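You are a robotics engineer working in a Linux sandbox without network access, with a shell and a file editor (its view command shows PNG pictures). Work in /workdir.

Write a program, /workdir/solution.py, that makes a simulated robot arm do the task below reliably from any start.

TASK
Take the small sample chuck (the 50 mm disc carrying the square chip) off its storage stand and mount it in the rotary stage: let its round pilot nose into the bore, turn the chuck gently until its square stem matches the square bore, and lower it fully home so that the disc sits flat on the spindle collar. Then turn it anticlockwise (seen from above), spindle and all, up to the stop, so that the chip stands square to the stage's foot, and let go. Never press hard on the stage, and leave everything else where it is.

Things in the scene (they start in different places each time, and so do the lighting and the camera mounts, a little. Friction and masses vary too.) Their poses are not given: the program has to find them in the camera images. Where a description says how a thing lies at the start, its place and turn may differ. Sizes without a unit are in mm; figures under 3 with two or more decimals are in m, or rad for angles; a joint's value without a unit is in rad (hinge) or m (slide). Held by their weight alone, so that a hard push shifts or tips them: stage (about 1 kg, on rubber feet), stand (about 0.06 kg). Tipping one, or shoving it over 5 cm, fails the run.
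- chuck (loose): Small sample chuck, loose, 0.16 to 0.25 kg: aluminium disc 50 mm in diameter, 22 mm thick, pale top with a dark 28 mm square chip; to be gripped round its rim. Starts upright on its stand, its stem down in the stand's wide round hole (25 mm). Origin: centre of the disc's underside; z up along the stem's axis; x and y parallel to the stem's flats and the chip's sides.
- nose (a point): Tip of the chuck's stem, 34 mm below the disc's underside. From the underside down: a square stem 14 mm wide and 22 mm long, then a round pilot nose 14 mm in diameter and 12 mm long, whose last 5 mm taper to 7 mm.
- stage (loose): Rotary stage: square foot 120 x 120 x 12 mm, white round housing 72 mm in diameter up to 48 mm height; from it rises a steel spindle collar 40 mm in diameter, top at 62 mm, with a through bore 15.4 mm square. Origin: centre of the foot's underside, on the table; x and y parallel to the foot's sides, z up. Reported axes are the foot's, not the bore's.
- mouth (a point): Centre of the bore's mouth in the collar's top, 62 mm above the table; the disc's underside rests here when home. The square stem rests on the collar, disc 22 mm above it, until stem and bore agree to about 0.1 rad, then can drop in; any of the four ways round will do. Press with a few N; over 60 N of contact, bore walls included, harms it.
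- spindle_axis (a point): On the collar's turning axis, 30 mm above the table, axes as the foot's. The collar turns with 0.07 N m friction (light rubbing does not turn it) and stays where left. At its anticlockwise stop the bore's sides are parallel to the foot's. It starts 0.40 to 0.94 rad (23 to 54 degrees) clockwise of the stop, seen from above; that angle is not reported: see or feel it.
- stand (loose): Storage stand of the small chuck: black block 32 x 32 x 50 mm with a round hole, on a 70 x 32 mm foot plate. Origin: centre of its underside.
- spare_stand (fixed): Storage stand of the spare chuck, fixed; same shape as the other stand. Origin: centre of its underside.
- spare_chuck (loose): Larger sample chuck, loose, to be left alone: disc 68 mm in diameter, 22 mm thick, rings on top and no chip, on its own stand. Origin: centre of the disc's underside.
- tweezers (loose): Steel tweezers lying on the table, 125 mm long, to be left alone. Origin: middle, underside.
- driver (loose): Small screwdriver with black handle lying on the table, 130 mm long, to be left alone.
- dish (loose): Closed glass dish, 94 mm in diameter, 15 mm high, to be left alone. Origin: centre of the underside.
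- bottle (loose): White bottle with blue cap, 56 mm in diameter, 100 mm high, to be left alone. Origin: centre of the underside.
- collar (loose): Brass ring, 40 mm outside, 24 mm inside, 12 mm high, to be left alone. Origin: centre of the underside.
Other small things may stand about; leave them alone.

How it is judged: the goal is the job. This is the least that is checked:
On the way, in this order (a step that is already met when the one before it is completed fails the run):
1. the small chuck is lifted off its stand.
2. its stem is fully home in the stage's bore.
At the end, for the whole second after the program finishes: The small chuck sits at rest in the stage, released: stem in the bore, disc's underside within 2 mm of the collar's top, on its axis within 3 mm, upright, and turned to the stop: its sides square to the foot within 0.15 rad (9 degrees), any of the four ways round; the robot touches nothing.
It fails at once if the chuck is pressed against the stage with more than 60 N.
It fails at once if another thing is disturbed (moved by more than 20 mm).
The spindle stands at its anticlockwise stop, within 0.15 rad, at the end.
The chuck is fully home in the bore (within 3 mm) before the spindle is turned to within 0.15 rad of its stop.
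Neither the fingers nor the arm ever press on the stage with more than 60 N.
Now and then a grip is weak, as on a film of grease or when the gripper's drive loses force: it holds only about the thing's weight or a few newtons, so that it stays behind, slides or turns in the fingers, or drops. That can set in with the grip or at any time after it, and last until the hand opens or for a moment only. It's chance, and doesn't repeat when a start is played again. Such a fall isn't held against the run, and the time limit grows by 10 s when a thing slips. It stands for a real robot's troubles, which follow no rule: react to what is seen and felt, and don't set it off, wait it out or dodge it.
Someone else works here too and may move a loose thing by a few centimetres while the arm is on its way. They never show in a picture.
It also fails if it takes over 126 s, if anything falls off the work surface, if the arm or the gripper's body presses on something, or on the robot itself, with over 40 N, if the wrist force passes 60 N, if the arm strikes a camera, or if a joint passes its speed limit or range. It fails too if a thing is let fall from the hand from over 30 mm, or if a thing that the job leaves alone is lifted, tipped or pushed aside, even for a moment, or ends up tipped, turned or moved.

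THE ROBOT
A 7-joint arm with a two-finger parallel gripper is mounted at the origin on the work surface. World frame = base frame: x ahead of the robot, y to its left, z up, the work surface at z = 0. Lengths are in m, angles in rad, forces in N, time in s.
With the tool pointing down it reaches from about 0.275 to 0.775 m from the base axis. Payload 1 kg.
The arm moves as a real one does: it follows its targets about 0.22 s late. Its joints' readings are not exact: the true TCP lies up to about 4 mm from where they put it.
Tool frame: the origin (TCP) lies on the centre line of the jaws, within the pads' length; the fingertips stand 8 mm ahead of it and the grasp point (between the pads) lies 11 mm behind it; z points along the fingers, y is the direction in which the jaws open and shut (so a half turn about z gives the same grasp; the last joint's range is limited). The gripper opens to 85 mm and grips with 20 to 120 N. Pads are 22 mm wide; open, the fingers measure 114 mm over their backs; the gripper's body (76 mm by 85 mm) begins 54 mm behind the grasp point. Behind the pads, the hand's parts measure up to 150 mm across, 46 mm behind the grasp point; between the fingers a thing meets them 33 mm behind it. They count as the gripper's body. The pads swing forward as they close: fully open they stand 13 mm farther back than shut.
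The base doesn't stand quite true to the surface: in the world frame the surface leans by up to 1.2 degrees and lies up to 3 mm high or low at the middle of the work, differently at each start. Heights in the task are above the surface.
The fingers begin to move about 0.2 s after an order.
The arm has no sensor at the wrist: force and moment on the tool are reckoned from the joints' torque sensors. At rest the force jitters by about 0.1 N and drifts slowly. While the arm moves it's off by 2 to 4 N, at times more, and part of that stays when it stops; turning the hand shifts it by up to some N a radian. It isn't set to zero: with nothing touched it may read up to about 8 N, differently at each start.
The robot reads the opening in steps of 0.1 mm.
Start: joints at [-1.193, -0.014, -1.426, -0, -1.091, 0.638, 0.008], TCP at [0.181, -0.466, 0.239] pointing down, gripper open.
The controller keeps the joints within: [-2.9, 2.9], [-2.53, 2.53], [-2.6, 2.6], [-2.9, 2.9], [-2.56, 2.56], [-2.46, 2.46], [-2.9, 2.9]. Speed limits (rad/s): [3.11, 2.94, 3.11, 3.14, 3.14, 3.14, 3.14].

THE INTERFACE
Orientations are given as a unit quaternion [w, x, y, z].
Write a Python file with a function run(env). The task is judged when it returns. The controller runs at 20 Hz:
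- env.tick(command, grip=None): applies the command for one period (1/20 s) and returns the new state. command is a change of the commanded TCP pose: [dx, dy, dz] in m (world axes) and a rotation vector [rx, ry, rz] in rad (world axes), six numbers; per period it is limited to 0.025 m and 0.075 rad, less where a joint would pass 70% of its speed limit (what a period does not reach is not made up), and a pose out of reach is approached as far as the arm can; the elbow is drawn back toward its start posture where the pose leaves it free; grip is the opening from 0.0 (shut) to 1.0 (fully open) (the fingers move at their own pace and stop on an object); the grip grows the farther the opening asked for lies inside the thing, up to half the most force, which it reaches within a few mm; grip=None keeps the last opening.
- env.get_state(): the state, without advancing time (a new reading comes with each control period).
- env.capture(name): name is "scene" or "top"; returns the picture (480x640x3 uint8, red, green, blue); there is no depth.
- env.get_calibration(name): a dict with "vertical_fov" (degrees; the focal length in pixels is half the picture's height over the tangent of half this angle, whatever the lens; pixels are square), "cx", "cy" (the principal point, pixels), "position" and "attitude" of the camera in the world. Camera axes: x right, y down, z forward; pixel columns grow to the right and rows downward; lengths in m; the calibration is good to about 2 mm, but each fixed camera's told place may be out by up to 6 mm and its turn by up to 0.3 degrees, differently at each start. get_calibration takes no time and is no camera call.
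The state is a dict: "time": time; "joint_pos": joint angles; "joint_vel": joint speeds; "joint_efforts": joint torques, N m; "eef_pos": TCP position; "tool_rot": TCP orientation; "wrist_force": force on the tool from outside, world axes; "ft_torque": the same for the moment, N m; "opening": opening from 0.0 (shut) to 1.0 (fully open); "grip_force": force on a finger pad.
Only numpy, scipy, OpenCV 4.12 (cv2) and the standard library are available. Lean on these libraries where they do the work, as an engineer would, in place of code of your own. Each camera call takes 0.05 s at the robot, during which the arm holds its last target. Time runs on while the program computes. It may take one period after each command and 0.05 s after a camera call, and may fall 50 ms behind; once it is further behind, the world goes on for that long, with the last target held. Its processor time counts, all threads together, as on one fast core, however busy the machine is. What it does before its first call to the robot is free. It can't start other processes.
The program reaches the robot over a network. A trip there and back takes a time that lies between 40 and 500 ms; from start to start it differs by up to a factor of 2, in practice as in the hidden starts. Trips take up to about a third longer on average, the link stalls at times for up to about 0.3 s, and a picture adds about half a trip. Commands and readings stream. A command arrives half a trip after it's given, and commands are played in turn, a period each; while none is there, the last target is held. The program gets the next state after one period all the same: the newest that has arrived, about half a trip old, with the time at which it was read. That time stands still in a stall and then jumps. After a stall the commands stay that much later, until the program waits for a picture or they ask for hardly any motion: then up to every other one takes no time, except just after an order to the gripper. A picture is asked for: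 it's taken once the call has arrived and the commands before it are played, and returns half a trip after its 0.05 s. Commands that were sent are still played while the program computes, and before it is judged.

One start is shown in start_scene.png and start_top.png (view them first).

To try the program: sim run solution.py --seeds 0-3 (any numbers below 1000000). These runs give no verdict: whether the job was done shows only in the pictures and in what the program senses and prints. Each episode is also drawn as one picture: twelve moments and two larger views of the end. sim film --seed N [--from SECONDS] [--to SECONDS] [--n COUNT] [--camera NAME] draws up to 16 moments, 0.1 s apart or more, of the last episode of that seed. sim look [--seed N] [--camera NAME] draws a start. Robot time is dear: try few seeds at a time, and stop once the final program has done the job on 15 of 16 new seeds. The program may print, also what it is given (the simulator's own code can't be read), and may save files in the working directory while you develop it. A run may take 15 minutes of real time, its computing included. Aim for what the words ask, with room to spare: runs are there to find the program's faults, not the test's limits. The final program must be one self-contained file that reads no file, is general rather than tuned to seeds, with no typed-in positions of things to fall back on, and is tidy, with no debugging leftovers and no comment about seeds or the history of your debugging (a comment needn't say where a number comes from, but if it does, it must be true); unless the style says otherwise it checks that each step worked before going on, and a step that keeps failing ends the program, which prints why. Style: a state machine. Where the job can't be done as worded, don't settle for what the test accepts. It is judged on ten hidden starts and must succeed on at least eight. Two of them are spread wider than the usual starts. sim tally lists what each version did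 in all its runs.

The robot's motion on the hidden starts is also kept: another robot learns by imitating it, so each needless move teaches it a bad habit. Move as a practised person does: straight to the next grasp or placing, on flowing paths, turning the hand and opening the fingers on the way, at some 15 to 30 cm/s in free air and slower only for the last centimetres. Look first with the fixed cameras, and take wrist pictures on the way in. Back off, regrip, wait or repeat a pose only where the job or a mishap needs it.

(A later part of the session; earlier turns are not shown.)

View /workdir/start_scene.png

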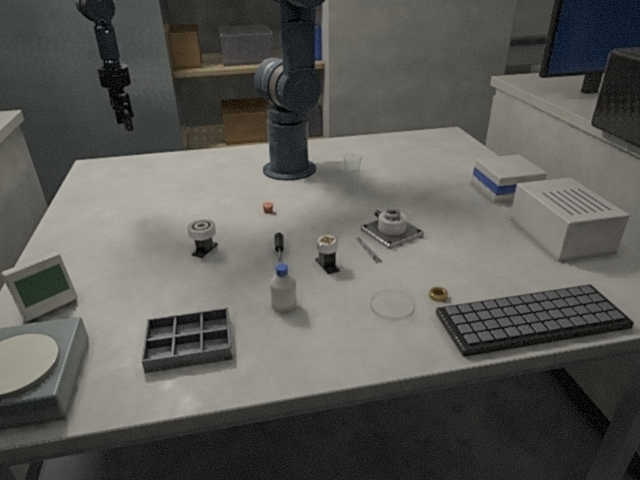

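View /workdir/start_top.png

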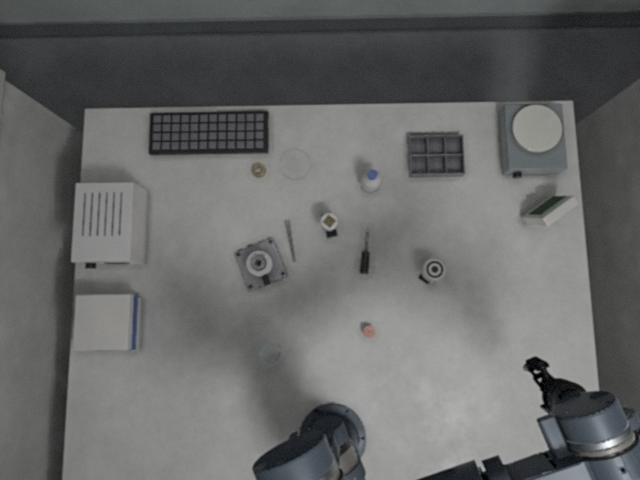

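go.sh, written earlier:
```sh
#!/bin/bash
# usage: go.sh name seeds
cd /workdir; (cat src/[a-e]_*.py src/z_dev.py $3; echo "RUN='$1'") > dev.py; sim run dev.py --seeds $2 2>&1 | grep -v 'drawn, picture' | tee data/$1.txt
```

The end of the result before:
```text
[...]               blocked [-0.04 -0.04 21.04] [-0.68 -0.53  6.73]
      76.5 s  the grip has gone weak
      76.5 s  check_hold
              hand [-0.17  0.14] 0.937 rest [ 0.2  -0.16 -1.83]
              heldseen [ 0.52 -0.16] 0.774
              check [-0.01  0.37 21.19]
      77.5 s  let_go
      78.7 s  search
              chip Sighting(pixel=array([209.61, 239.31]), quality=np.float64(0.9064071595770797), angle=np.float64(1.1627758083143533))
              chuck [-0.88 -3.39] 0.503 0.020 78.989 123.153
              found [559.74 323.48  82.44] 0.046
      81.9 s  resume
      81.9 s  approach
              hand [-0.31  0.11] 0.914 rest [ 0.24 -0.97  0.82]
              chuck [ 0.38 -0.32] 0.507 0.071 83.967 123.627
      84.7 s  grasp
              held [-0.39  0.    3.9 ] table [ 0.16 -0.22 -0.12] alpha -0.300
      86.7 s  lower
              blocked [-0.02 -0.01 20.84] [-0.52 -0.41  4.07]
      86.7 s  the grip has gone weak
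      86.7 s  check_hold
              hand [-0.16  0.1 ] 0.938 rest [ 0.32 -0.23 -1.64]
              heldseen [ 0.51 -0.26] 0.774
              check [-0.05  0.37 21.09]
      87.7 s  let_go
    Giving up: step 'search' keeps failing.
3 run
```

```bash
cd /workdir && ls -la . src && cat go.sh xdrop.py src/z_dev.py && cat src/c_arm.py src/d_job.py
```

```bash
cd /workdir && cat src/a_vision.py
```

```bash
cd /workdir && cat src/b_belief.py; cat pl.py pv.py; sim tally
```

```text
.:
total 8676
drwxr-xr-x  5 agent agent    4096 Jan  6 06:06 .
drwxr-xr-x 23 root  root     4096 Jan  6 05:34 ..
drwxr-xr-x  2 agent agent    4096 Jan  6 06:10 data
-rw-r--r--  1 agent agent   61458 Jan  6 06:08 dev.py
-rw-r--r--  1 agent agent    2111 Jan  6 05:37 dist.py
-rw-r--r--  1 agent agent    9176 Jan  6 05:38 exp1.py
-rw-r--r--  1 agent agent    2324 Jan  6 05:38 exp1_body.py
-rwxr-xr-x  1 agent agent     191 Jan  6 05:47 go.sh
-rw-r--r--  1 agent agent     447 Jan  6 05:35 grab.py
-rw-r--r--  1 agent agent    3476 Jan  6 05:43 hand.py
-rw-r--r--  1 agent agent  274772 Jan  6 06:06 p.png
-rw-r--r--  1 agent agent  273357 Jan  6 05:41 p0.png
-rw-r--r--  1 agent agent  294074 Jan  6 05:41 p1.png
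-rw-r--r--  1 agent agent  264330 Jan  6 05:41 p2.png
drwxr-xr-x  2 agent agent    4096 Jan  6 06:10 pics
-rw-r--r--  1 agent agent    1094 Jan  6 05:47 pl.py
-rw-r--r--  1 agent agent    1139 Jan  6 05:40 plot.py
-rw-r--r--  1 agent agent     734 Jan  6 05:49 pv.py
-rw-r--r--  1 agent agent 1915696 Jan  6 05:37 scene_all.png
drwxr-xr-x  2 agent agent    4096 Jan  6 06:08 src
-rw-r--r--  1 agent agent  438874 Jan  1  1970 start_scene.png
-rw-r--r--  1 agent agent  357138 Jan  1  1970 start_top.png
-rw-r--r--  1 agent agent    2452 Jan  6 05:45 t1.py
-rw-r--r--  1 agent agent    2667 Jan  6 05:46 t2.py
-rw-r--r--  1 agent agent     730 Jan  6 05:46 t3.py
-rw-r--r--  1 agent agent     855 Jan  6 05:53 t4.py
-rw-r--r--  1 agent agent    3878 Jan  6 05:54 t5.py
-rw-r--r--  1 agent agent    1456 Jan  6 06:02 t6.py
-rw-r--r--  1 agent agent    1575 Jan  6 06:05 t7.py
-rw-r--r--  1 agent agent     876 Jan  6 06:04 t8.py
-rw-r--r--  1 agent agent     734 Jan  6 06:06 t9.py
-rw-r--r--  1 agent agent 1862624 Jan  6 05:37 top_all.png
-rw-r--r--  1 agent agent     590 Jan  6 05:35 v1.py
-rw-r--r--  1 agent agent     730 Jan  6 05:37 v2.py
-rw-r--r--  1 agent agent    1129 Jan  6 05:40 v3.py
-rw-r--r--  1 agent agent    1236 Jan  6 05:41 v4.py
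-rw-r--r--  1 agent agent     728 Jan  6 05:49 v5.py
-rw-r--r--  1 agent agent    4294 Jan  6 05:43 vis.py
-rw-r--r--  1 agent agent    3696 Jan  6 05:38 vis2.py
-rw-r--r--  1 agent agent    1347 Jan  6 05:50 x2.py
-rw-r--r--  1 agent agent    1367 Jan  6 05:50 xa.py
-rw-r--r--  1 agent agent    1354 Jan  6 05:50 xb.py
-rw-r--r--  1 agent agent     468 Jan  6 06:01 xdrop.py
-rw-r--r--  1 agent agent  274772 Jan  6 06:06 z.png
-rw-r--r--  1 agent agent 2688356 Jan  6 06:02 z2.png

src:
total 76
drwxr-xr-x 2 agent agent  4096 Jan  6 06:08 .
drwxr-xr-x 5 agent agent  4096 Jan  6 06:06 ..
-rw-r--r-- 1 agent agent 23151 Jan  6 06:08 a_vision.py
-rw-r--r-- 1 agent agent  3422 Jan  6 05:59 b_belief.py
-rw-r--r-- 1 agent agent  3630 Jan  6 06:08 c_arm.py
-rw-r--r-- 1 agent agent 29276 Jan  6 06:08 d_job.py
-rw-r--r-- 1 agent agent  1502 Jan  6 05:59 z_dev.py
#!/bin/bash
# usage: go.sh name seeds
cd /workdir; (cat src/[a-e]_*.py src/z_dev.py $3; echo "RUN='$1'") > dev.py; sim run dev.py --seeds $2 2>&1 | grep -v 'drawn, picture' | tee data/$1.txt
_carry=Job.carry
def carry(self):
    n=[0];step=self.arm.step;rng=np.random.default_rng(int(self.foot*1e6)%1000);when=rng.integers(14,40)
    self.ndrop=getattr(self,'ndrop',0)+1
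    if self.ndrop>1:return _carry(self)
    def st(p,r,g=None):
        n[0]+=1;step(p,r,0.62 if n[0]==when else GRIP if n[0]==when+8 else g)
    self.arm.step=st;r=_carry(self)
    while n[0]<when+9:self.arm.hold(1)
    self.arm.step=step;dbg('dropped at',when);return r
Job.carry=carry


import pickle,os,traceback,time as _time
np.set_printoptions(precision=2,suppress=True,linewidth=200)
_REC=dict(log=[],pics=[],tag='',text=[])
def dbg(*a):
    t='          '+' '.join('%.3f'%x if isinstance(x,float) else str(x) for x in a);print(t);_REC['text'].append(t)
_say=Job.say
def say(self,text):
    _REC['tag']=text[:10];_REC['job']=self;_REC['text'].append(text);_say(self,text)
Job.say=say
class _Env:
    def __init__(s,e):s.e=e
    def __getattr__(s,n):return getattr(s.e,n)
    def tick(s,c,g=None):
        st=s.e.tick(c,g);j=_REC['job'];_REC['log'].append(dict(st,cp=j.arm.pos,cR=j.arm.rot,tag=_REC['tag'],grip=g))
        if np.linalg.norm(st['wrist_force'])>45:_save(s.e)
        return st
    def capture(s,n):
        im=s.e.capture(n);_REC['pics'].append((_REC['tag'],n,im,s.e.get_state(),_REC['job'].belief.x.copy()));return im
def _save(env):
    cal={n:env.get_calibration(n) for n in('top','scene')} if 'cal' not in _REC else _REC['cal'];_REC['cal']=cal
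    j=_REC.get('job');name='%s_%05d'%(RUN,int(abs(cal['top']['position'][0])*1e7)%100000)
    if j is None:return name
    d={k:v for k,v in _REC.items() if k!='job'}
    d['attrs']={k:v for k,v in j.__dict__.items() if isinstance(v,(float,np.ndarray)) }
    pickle.dump(dict(d,x=j.belief.x),open('/workdir/data/%s.pkl'%name,'wb'))
_run=run
def run(env):
    print('name',_save(env));_REC['env']=None
    try:_run(_Env(env))
    except Exception:traceback.print_exc(file=__import__('sys').stdout)
    finally:_save(env)


# ---------------------------------------------------------------- moving the arm

@dataclass
class Leg:
    """A straight piece of a path; it sets off `overlap` seconds before the one before it ends."""
    shift: np.ndarray
    speed: float
    overlap: float = 0.0
    least: float = 0.4

    def __post_init__(self):
        length = np.linalg.norm(self.shift)
        self.ramp = np.clip(np.sqrt(length / 0.6), self.least / 2, 0.5)
        self.time = max(length / self.speed + self.ramp, 2 * self.ramp, self.least)


def progress(t, time, ramp):
    """The share of a move done at time t: smooth ramps with a steady speed between them."""
    def run_up(x):
        inside = np.clip(x, 0, ramp)
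        return inside / 2 - ramp / (2 * np.pi) * np.sin(np.pi * inside / ramp) + max(x - ramp, 0)
    return (run_up(t) - run_up(t - time + ramp)) / (time - ramp)


def outward_bow(start, shift):
    """How far a straight way has to bulge to stay well within reach where it passes the base."""
    way = (start + np.linspace(0, 1, 21)[:, None] * shift) * [1, 1, 0]
    reach = np.linalg.norm(way, axis=1)
    return way[reach.argmin()] / reach.min() * max(min(0.33, reach[0], reach[-1]) - reach.min(), 0)


class Arm:
    """Keeps the commanded pose, in the frame of the arm's own readings."""

    def __init__(self, env):
        self.env = env
        self.state = env.get_state()
        self.recent = deque([self.state] * 10, maxlen=10)
        self.pos, self.rot = self.measured()

    def catch_up(self):
        """At rest after a picture: if a command was cut short on the way, start afresh from the reading."""
        self.state = self.env.get_state()
        self.recent.extend([self.state] * self.recent.maxlen)
        pos, rot = self.measured()
        if np.linalg.norm(pos - self.pos) > 4 * MM or np.linalg.norm(rotvec_of(rot @ self.rot.T)) > 0.02:
            self.pos, self.rot = pos, rot

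    def measured(self):
        return np.array(self.state["eef_pos"]), from_quat(self.state["tool_rot"])

    def mean(self, key, count=3):
        return np.mean([s[key] for s in list(self.recent)[-count:]], 0)

    def step(self, pos, rot, grip=None):
        self.state = self.env.tick(np.concatenate([pos - self.pos, rotvec_of(rot @ self.rot.T)]), grip)
        self.pos, self.rot = pos, rot
        self.recent.append(self.state)

    def hold(self, ticks, grip=None):
        for _ in range(ticks):
            self.step(self.pos, self.rot, grip)

    def move(self, legs, rot=None, turn_on=0, grip=None, watch=None):
        """Run the legs as one flowing path, turning to `rot` along leg `turn_on`.

        Ends early, with the value of `watch()`, if that is not None.
        """
        pos0, rot0 = self.pos, self.rot
        spin = np.zeros(3) if rot is None else rotvec_of(rot @ rot0.T)
        turning = legs[turn_on]
        turning.time = max(turning.time, np.linalg.norm(spin) / 0.9 + turning.ramp)
        starts = [0.0]
        for before, leg in zip(legs, legs[1:]):
            starts.append(starts[-1] + max(before.time - leg.overlap, 0))
        bow = outward_bow(pos0, turning.shift)
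        end = max(t + leg.time for t, leg in zip(starts, legs))
        for t in np.arange(1, np.ceil(end / DT) + 1) * DT:
            done = [progress(t - t0, leg.time, leg.ramp) for t0, leg in zip(starts, legs)]
            share = done[turn_on]
            pos = pos0 + sum(leg.shift * d for leg, d in zip(legs, done)) + bow * 4 * share * (1 - share)
            self.step(pos, turn(spin * share) @ rot0, grip)
            if watch and (alarm := watch()):
                return alarm
        return None


# ---------------------------------------------------------------- the job

GRIP = 0.48             # asked opening for a full grip on the disc
AROUND = 0.85           # opening that clears the disc
EMPTY = 0.53            # the jaws get under this only with nothing between them
FIRM = 35.0             # a pad force under this is a weak grip
GRASP_HEIGHT = 3 * MM   # of the TCP over the disc's underside
CHIP = 23 * MM          # of the chip over the disc's underside
HOVER = NOSE + 25 * MM  # here the scene camera sees the nose clear of the stage
VIEW_ANGLE = -0.6       # hand's turn from facing the scene camera; shows how the chuck sits along the pads
SPINDLE_MIDDLE = -0.67  # middle of the spindle's starting range, from its stop
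STOP = PLAY + 0.012     # the chuck's turn from the foot when it has driven the spindle to the stop
STOP_STIFFNESS = 7.0    # N m per rad, as felt at the wrist
SAG = 0.6 * MM          # at rest the arm reads this much above the summed commands
BLUR = {"top": 0.85, "scene": 0.72}


class GiveUp(Exception):
    pass


class Job:
    """The state machine: each state is a method that returns the next one."""

    TRIES = 6

    def __init__(self, env):
        self.env, self.arm = env, Arm(env)
        self.belief = Belief({name: Camera.from_calibration(env.get_calibration(name)) for name in BLUR})
        self.start = self.arm.pos               # from here the arm hides nothing
        self.backdrop = {}                      # the first pictures, with no hand in the work
        self.foot = self.spindle = None         # turn of the stage's foot; turn of the bore from it
        self.chip, self.on_stage = None, False  # turn and support of the chuck while it stands free
        self.stand = None                       # place of its stand
        self.stage_pixel = self.chuck_pixel = None
        self.held_rot = None                    # the held chuck's axes in the tool frame
        self.aslant = None                      # with a fallen chuck in hand: the hand's attitude that rights it
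        self.fallen = None
        self.zero = np.zeros(3)                 # the force reading with nothing touched
        self.torques = []                       # moment readings on the way down, to judge their noise
        self.turned = False                     # the hand has made the turn to the stop

    def run(self):
        state, visits = self.survey, Counter()
        while state:
            visits[state.__name__] += 1
            if visits[state.__name__] > self.TRIES:
                raise GiveUp(f"step '{state.__name__}' keeps failing")
            self.say(state.__name__)
            state = state()

    def say(self, text):
        print(f"{self.arm.state['time']:6.1f} s  {text}")

    def mishap(self, text, state):
        self.say(text)
        return state

    # ---- looking

    def view(self, name):
        image = self.env.capture(name)
        self.arm.catch_up()
        backdrop = self.backdrop.get(name)
        self.backdrop.setdefault(name, image)
        return View(image, self.belief.camera(name), BLUR[name], backdrop)

    def look(self):
        """A scene picture with the arm at rest; the hand in it ties the camera to the arm."""
        b = self.belief
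        self.arm.hold(8)
        view = self.view("scene")
        pos, rot = self.arm.measured()
        seen = view.hand(b.tcp(pos), rot, self.arm.state["opening"], LINKAGE, 4)
        dbg('hand', seen.pixel - view.cam.project(b.tcp(pos)), seen.quality, 'rest', (pos - self.arm.pos) * 1e3)
        if seen.quality > 0.6:
            b.see("scene", lambda: b.tcp(pos), seen.pixel, 0.6 if self.aslant is not None else 0.25)
        view.cam = b.camera("scene")
        return view

    def spot_stage(self, view):
        """Find the empty stage in a scene picture, and notice if it has been moved."""
        b = self.belief
        grid = np.mgrid[-75:76:3, -70:71:2, 0:1].reshape(3, -1).T * MM @ b.lean().T
        mouth, yaw, score = view.match_screws(b.mouth() + grid, self.foot + np.arange(-6, 7) * 0.05, [0.5, 1, 1, 1])
        seen = view.stage(mouth, b.lean(), yaw, self.spindle)
        dbg('stage', seen.pixel - view.cam.project(b.mouth()), seen.quality, score, seen.angle - self.foot)
        if score < 0.3 or seen.quality < 0.25:
            return False
        if self.stage_pixel is not None and np.linalg.norm(seen.pixel - self.stage_pixel) > 0.8:
            self.say("the stage has been moved")
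            b.reset("stage", view.cam.at_height(seen.pixel, b.mouth()[2])[:2])
            if abs(seen.angle - self.foot) > 0.025:
                self.foot = seen.angle
        self.stage_pixel = seen.pixel
        b.see("scene", b.mouth, seen.pixel, 0.25)
        return True

    def spot_standing_chuck(self, view):
        """Find the upright chuck in a scene picture, and notice if it has been moved."""
        b = self.belief
        rot, level = b.lean() @ rot_z(self.chip), b.chuck()[2]
        for top in view.chip_spots(level + CHIP, 3, near=b.chuck()):
            seen, (_, under, rim, *_) = view.standing_chuck(top - CHIP * UP, rot, COLLAR if self.on_stage else STAND)
            dbg('chuck', seen.pixel - view.cam.project(b.chuck()), seen.quality, seen.angle, under[0], rim[0])
            if seen.quality > 0.4 and (self.on_stage or under[0] < 0.7 * rim[0]):
                break
        else:
            return False
        if self.chuck_pixel is not None and np.linalg.norm(seen.pixel - self.chuck_pixel) > 0.8:
            self.say("the chuck has been moved")
            b["chuck"][:2] = view.cam.at_height(seen.pixel, level)[:2]
            b.loosen("chuck", [0.05, 0.05, 0])
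            if abs(seen.angle) > 0.2:
                self.chip += seen.angle
        self.chuck_pixel = seen.pixel
        b.see("scene", b.chuck, seen.pixel, 0.2)
        return True

    def place_chuck(self, top, chip, height, spread):
        """Start afresh with the chip as seen from above, the chuck about `height` over the table."""
        b = self.belief
        b.reset("chuck", [*top.cam.at_height(chip.pixel, height + CHIP)[:2], height], [0.05, 0.05, spread])
        b.see("top", lambda: b.chuck(CHIP), chip.pixel, 0.15)
        self.chip, self.chuck_pixel = chip.angle, None

    def spot_held_chuck(self, view, search):
        """Find the chuck in the hand, and notice if it has slid or tilted."""
< truncated lines 322-484 >
...lf.close(b.chuck, b.lean() @ rot_z(self.chip)):
            return self.mishap("no firm grip", self.let_go)
        if self.on_stage:
            return self.lower
        self.stand = b.chuck()
        return self.carry

    def carry(self):
        arm = self.arm
        pos, rot = self.over_bore(HOVER)
        rise = (max(pos[2], arm.pos[2]) + 25 * MM - arm.pos[2]) * self.belief.lean()[:, 2]
        way = pos - arm.pos - rise
        legs = [Leg(rise, 0.2, least=0.9), Leg(way * [1, 1, 0], 0.28, overlap=0.45),
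                Leg(way * UP, 0.15, overlap=0.65, least=0.8)]
        return arm.move(legs, rot, turn_on=1, watch=self.emptied) or self.aim

    def aim(self):
        view = self.look()
        if self.emptied():
            return self.lost
        self.spot_held_chuck(view, 6)
        if not self.spot_stage(view):
            return self.mishap("the stage is not to be seen", self.aim)
        dbg('held', self.belief['held'] * 1e3, 'table', self.belief['table'] * [1e3, 57, 57])
        return self.enter

    def enter(self):
        """Let the nose into the bore."""
        arm = self.arm
        pos, rot = self.over_bore(NOSE + 4 * MM)
        way = pos - arm.pos
        arm.move([Leg(way * [1, 1, 0], 0.1, least=0.3), Leg(way * UP, 0.05, overlap=0.3)], rot)
        self.zero = arm.mean("wrist_force", 5)
        stuck = 0
        for _ in range(300):
            height, force = self.offset()[2], self.force()
            if self.emptied():
                return self.lost
            if height > NOSE + 3 * MM and force[2] < 4:
                self.zero = arm.mean("wrist_force", 5)
            if height < NOSE - 7 * MM:
                pose = arm.measured()
                dbg('inbore', self.offset() * 1e3, force)
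                self.belief.observe(lambda: self.offset(pose)[:2], 0, 0.8 * MM)
                self.on_stage = True
                return self.lower
            stuck = stuck + 1 if self.blocked() else 0
            on_taper = np.hypot(*force[:2]) > 0.35 * force[2]
            if stuck > (50 if on_taper else 12):
                break
            self.nudge(self.sink_speed(), give=1.0)
        dbg('blocked', self.offset() * 1e3, self.force())
        return self.mishap("the nose has missed the bore", self.check_hold)

    def lower(self):
        """Lower the chuck until it rests on its square stem or is home."""
        stuck, dragged, height = 0, 0.0, self.offset()[2]
        for _ in range(300):
            before, height, push = height, self.offset()[2], self.force()[2]
            stuck = stuck + 1 if self.blocked() else 0
            dragged += (before - height) * (push > 4)
            if stuck == 1: dbg('blocked', self.offset() * 1e3, self.force())
            if self.emptied() or self.weak() and (push > 1.5 or height < 2 * MM):
                return self.mishap("the grip has gone weak", self.check_hold)
            if self.aslant is not None and (stuck or height < SHOULDER - 2 * MM):
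                return self.check_hold
            if stuck and abs(height - SHOULDER) < 3.5 * MM:
                return self.match
            if (stuck and height < 2 * MM and push > 5) or (stuck > 8 and height < 3.5 * MM):
                return self.turn_to_stop
            fingers_low = height + self.belief["held"][2] < -3 * MM
            if stuck > 30 or dragged > 5 * MM or height < -3 * MM or fingers_low:
                break
            self.nudge(self.sink_speed(), give=2.0 if height > SHOULDER - 2 * MM else 3.0)
        return self.mishap("the chuck does not come home as it should", self.check_hold)

    def match(self):
        """Turn the lightly pressed stem to and fro, in widening sweeps, until it drops in."""
        arm, level = self.arm, self.offset()[2]
        turned = lambda rot: SPINDLE_MIDDLE + wrap(self.from_foot(rot) - SPINDLE_MIDDLE)
        way = np.copysign(1, SPINDLE_MIDDLE - self.spindle)
        if abs(self.spindle - turned(arm.rot)) > 0.1:
            way = np.sign(self.spindle - turned(arm.rot))
        for reach in (0.15, -0.15, 0.3, -0.3, 0.7, -0.7):
            target = np.clip(self.spindle + way * reach, -1.0, -0.34)
            while abs(rest := target - turned(arm.rot)) > 0.005:
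                if self.weak():
                    return self.mishap("the grip has gone weak", self.check_hold)
                if self.offset()[2] < level - 1.5 * MM:
                    dbg('matched', turned(arm.measured()[1]) - self.spindle)
                    return self.lower
                resting = self.force()[2] > 2.5
                self.nudge(self.sink_speed(), np.sign(rest) * (0.15 if resting else 0.03), give=0.5)
        return self.mishap("the stem does not match the bore", self.let_go)

    def turn_to_stop(self):
        """Turn briskly to just short of the stop, feel for it, take back the stem's play and let go."""
        arm = self.arm
        wander = np.std(np.subtract(self.torques[10:], self.torques[:-10])) if len(self.torques) > 40 else 0.06
        clear = max(0.09, 2.5 * wander)                     # a change of moment that is no noise
        farthest = STOP + (0.09 if clear < 0.15 else 0.033)
        unload = arm.measured()[0][2] + 0.3 * MM - SAG - arm.pos[2]
        speed, free, met, forward = 0.0, -np.inf, None, True
        while forward or speed < 0:
            if self.weak():
                return self.mishap("the grip has gone weak", self.let_go)
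            asked, reached = self.from_foot(arm.rot), self.from_foot(arm.measured()[1])
            if met is None and reached > STOP - 0.035:
                torque = arm.mean("ft_torque")[2]
                free = max(free, torque)
                if free - torque > clear:
                    met = reached - clear / STOP_STIFFNESS
            forward = forward and met is None and asked < farthest
            if forward:
                speed = min(speed + 1.2 * DT, 0.5, max(0.03, np.sqrt(max(1.6 * (STOP - 0.028 - asked), 0))))
            else:
                rest = asked - ((STOP if met is None else met) - STOP)
                speed = -min(0.3, 6 * rest + 0.02) if rest > 0.002 else 0.0
            lift = np.clip(unload, 0, 0.3 * MM)
            unload -= lift
            self.nudge(-lift / DT, speed, give=4.0)
        dbg('stop', met, 'wander', wander)
        self.turned = True
        self.open_and_rise()
        if met is None or not -0.03 < met - STOP < 0.05:
            return self.mishap("the stop was not felt clearly where it should be", self.search)
        return self.verify

    def verify(self):
        """Check from the side that the chuck has stayed home."""
        view, b = self.look(), self.belief
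        seen, _ = view.standing_chuck(b.mouth(), b.lean() @ rot_z(self.foot), COLLAR)
        miss = seen.pixel - view.cam.project(b.mouth())
        dbg('final', miss, seen.quality, seen.angle)
        if seen.quality < 0.5 or np.linalg.norm(miss) > 1.5:
            return self.mishap("the chuck does not look home", self.search)
        return self.done

    def done(self):
        return None

    # ---- the states after a mishap

    def check_hold(self):
        """See where the chuck really is; go on, leave it in the bore for a new grip, or lift it for a new try."""
        b, arm = self.belief, self.arm
        pose, expected = arm.measured(), self.offset()[2]
        view = self.look()
        if self.emptied():
            return self.lost
        self.spot_held_chuck(view, 10.5)
        height = self.offset()[2]
        slid = abs(height - expected) > 2.5 * MM
        dbg('check', self.offset() * 1e3)
        if height < NOSE - 7 * MM:
            if slid or self.weak() or self.aslant is not None or self.force()[2] > 7 or height < 4 * MM:
                return self.let_go
            self.zero[2] = arm.mean("wrist_force")[2]
            return self.lower
        if not slid and abs(height - NOSE) < 5 * MM:        # the nose stands on the collar
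            b.loosen("stage", 2 * MM)
            b.observe(lambda: self.offset(pose)[2], NOSE, 0.5 * MM)
        self.on_stage = False
        arm.move([Leg((HOVER - height) * UP, 0.1, least=0.9)])
        return self.aim

    def let_go(self):
        self.open_and_rise()
        return self.search if self.on_stage else self.lost

    def lost(self):
        """The hand is empty: most often the chuck has stayed on its stand."""
        b, arm = self.belief, self.arm
        self.aslant = None
        rise = b.reading(self.stand)[2] + DISC + 28 * MM - arm.pos[2]
        arm.move([Leg(max(rise, 0.0) * UP, 0.2, least=0.2)], grip=1.0)
        if self.fallen is None and not self.on_stage:
            self.chuck_pixel = None
            view = self.view("scene")
            spots = view.chip_spots(b.chuck(CHIP)[2], 3, near=b.chuck())
            if any(np.linalg.norm(spot - b.chuck(CHIP)) < 15 * MM for spot in spots):
                return self.approach
        return self.search

    def search(self):
        """Clear the top camera's view and find out where the chuck is and how it stands or lies."""
        b, arm = self.belief, self.arm
        way = self.start - arm.pos
        if self.on_stage:
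            way[:2] = cap(way[:2], 0.33)
        legs = [Leg(way * UP, 0.2), Leg(way * [1, 1, 0], 0.28, overlap=0.6)]
        arm.move(legs, self.hand_rot(heading(arm.pos + way)), turn_on=1, grip=1.0)
        top, scene = self.view("top"), self.view("scene")
        chip = top.chip_from_above(MOUTH)
        dbg('chip', chip)
        if chip and chip.quality > 0.85:
            self.on_stage = np.hypot(*(top.cam.at_height(chip.pixel, b.mouth()[2] + 34 * MM) - b.mouth())[:2]) < 15 * MM
            if self.on_stage:
                self.place_chuck(top, chip, MOUTH + SHOULDER / 2, 0.02)
            else:
                self.place_chuck(top, chip, STAND_TOP, 0.2 * MM)
            if self.spot_standing_chuck(scene):
                dbg('found', b['chuck'] * 1e3, wrap(self.chip - self.foot))
                return self.resume
        if self.on_stage:
            self.on_stage = False
            return self.search
        self.spot_stage(scene)
        score, *self.fallen = find_fallen([top, scene], b.over_table, [(b.mouth(), 45 * MM), (self.stand, 25 * MM)])
        dbg('fallen', score, self.fallen)
        if score < 0.4:
            raise GiveUp("the chuck is nowhere to be seen")
        self.clutter = [(view.cam, view.clutter()) for view in (top, scene)]
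        return self.pick_up

    def resume(self):
        """The chuck stands upright: either the job is done, or it needs a new grip."""
        b = self.belief
        self.fallen = None
        if self.on_stage:
            b.loosen("stage", 1 * MM)
            b.observe(lambda: (b.chuck() - b.mouth())[:2], 0, 0.6 * MM)
            if self.turned and b["chuck"][2] < MOUTH + 5 * MM and abs(wrap(self.chip - self.foot)) < 0.06:
                return self.done
        self.turned = False
        return self.approach

    def crowding(self, pos, rot, middle):
        """How much of the open hand at this pose lies on something in both pictures."""
        body, linkage, tip, pad = hand_shapes(AROUND)
        finger = np.vstack(linkage + tip + pad)
        points = np.vstack([*body, finger, finger * [1, -1, 1]]) @ rot.T + pos
        points = np.vstack([points - back * rot[:, 2] for back in (0, 15 * MM, 30 * MM)])
        points = points[(points[:, 2] < 0.11) & (np.linalg.norm(points - middle, axis=1) > 32 * MM)]
        return np.prod([sample(mask, cam.project(points)) for cam, mask in self.clutter], 0).sum()

    def righting(self, pos, azimuth, lean, tilt):
        """The grasp, either way round, and the hand's attitude over the stage that suit the wrist best."""
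        mouth, plans = self.belief.mouth(), []
        for swing in (-1.2, -0.8, 0.8, 1.2):
            upright = self.facing(mouth) + swing
            aslant = tumbled(upright, lean - tilt) @ DOWNWARD
            reach = np.hypot(*(mouth - 0.3 * aslant[:, 2])[:2])
            for flip in (0, np.pi):
                first = wrap(azimuth + flip - heading(pos), 2 * np.pi)
                last = first + wrap(upright - azimuth, 2 * np.pi) + heading(pos) - heading(mouth)
                cost = max(abs(first), abs(last), 1.5) + 8 * max(0.42 - reach, 0)
                plans.append((cost, tumbled(azimuth, lean) @ DOWNWARD @ rot_z(flip), aslant @ rot_z(flip)))
        return min(plans, key=lambda plan: plan[0])[1:]

    def pick_up(self):
        """Take the fallen chuck across its rim, to stand it in the bore; from its face, turn it over first."""
        b, arm = self.belief, self.arm
        middle, azimuth, tilt = self.fallen
        on_face = tilt == ON_FACE[0]
        tcp = lambda az, lean: middle + tumbled(az, lean)[:, 2] * (5 if on_face else -5) * MM
        crowding = lambda az, lean: self.crowding(tcp(az, lean), tumbled(az, lean) @ DOWNWARD, middle)
        if on_face:
            radial = lambda az: abs(np.cos(az - heading(middle)))
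            azimuth = min(np.arange(12) * np.pi / 6, key=lambda az: crowding(az, 0.7) + crowding(az, -0.87) + 3 * radial(az))
            lean, rot = 0.7, tumbled(azimuth, 0.7) @ DOWNWARD @ rot_z(np.pi * (np.cos(azimuth - heading(middle)) < 0))
        else:
            lean = min(tilt - np.array([0.85, 1.0, 1.15]), key=lambda a: crowding(azimuth, a))
            rot, aslant = self.righting(middle, azimuth, lean, tilt)
        dbg('crowding', crowding(azimuth, lean), azimuth, lean)
        inward = 65 * MM * rot[:, 2]
        way = b.reading(tcp(azimuth, lean)) - inward - arm.pos
        legs = [Leg(way * [1, 1, 0], 0.28), Leg(way * UP, 0.2, overlap=0.4), Leg(inward * 0.7, 0.1, overlap=0.35)]
        arm.move(legs, rot, grip=0.92)
        self.zero = arm.mean("wrist_force", 5)
        if arm.move([Leg(inward * 0.3, 0.012)], watch=lambda: np.linalg.norm(self.force()) > 9):
            arm.move([Leg(-inward, 0.1)])
            return self.mishap("the fingers have met something", self.search)
        axes = tumbled(azimuth, tilt)
        if not self.close(lambda: middle - axes[:, 2] * DISC / 2, axes):
            return self.mishap("no firm grip", self.let_go)
        b.loosen("held", np.array([2, 0, 2]) * MM)
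        if on_face:
            return self.turn_over
        self.aslant = aslant
        return self.carry

    def turn_over(self):
        """Roll the chuck from its face onto its rim."""
        b, arm = self.belief, self.arm
        middle, azimuth, _ = self.fallen
        rot = turn(-QUARTER * rot_z(azimuth)[:, 1]) @ arm.rot
        held = b["held"] + self.held_rot[:, 2] * DISC / 2
        way = b.reading(b.over_table(middle, ON_RIM[1] + 2 * MM) - rot @ held) - arm.pos
        legs = [Leg(35 * MM * UP, 0.1), Leg(way * [1, 1, 0], 0.1, overlap=0.2), Leg((way[2] - 35 * MM) * UP, 0.04, overlap=0.3)]
        arm.move(legs, rot, turn_on=1)
        arm.hold(6)
        return self.let_go


def run(env):
    try:
        Job(env).run()
    except GiveUp as reason:
        print(f"Giving up: {reason}.")
```

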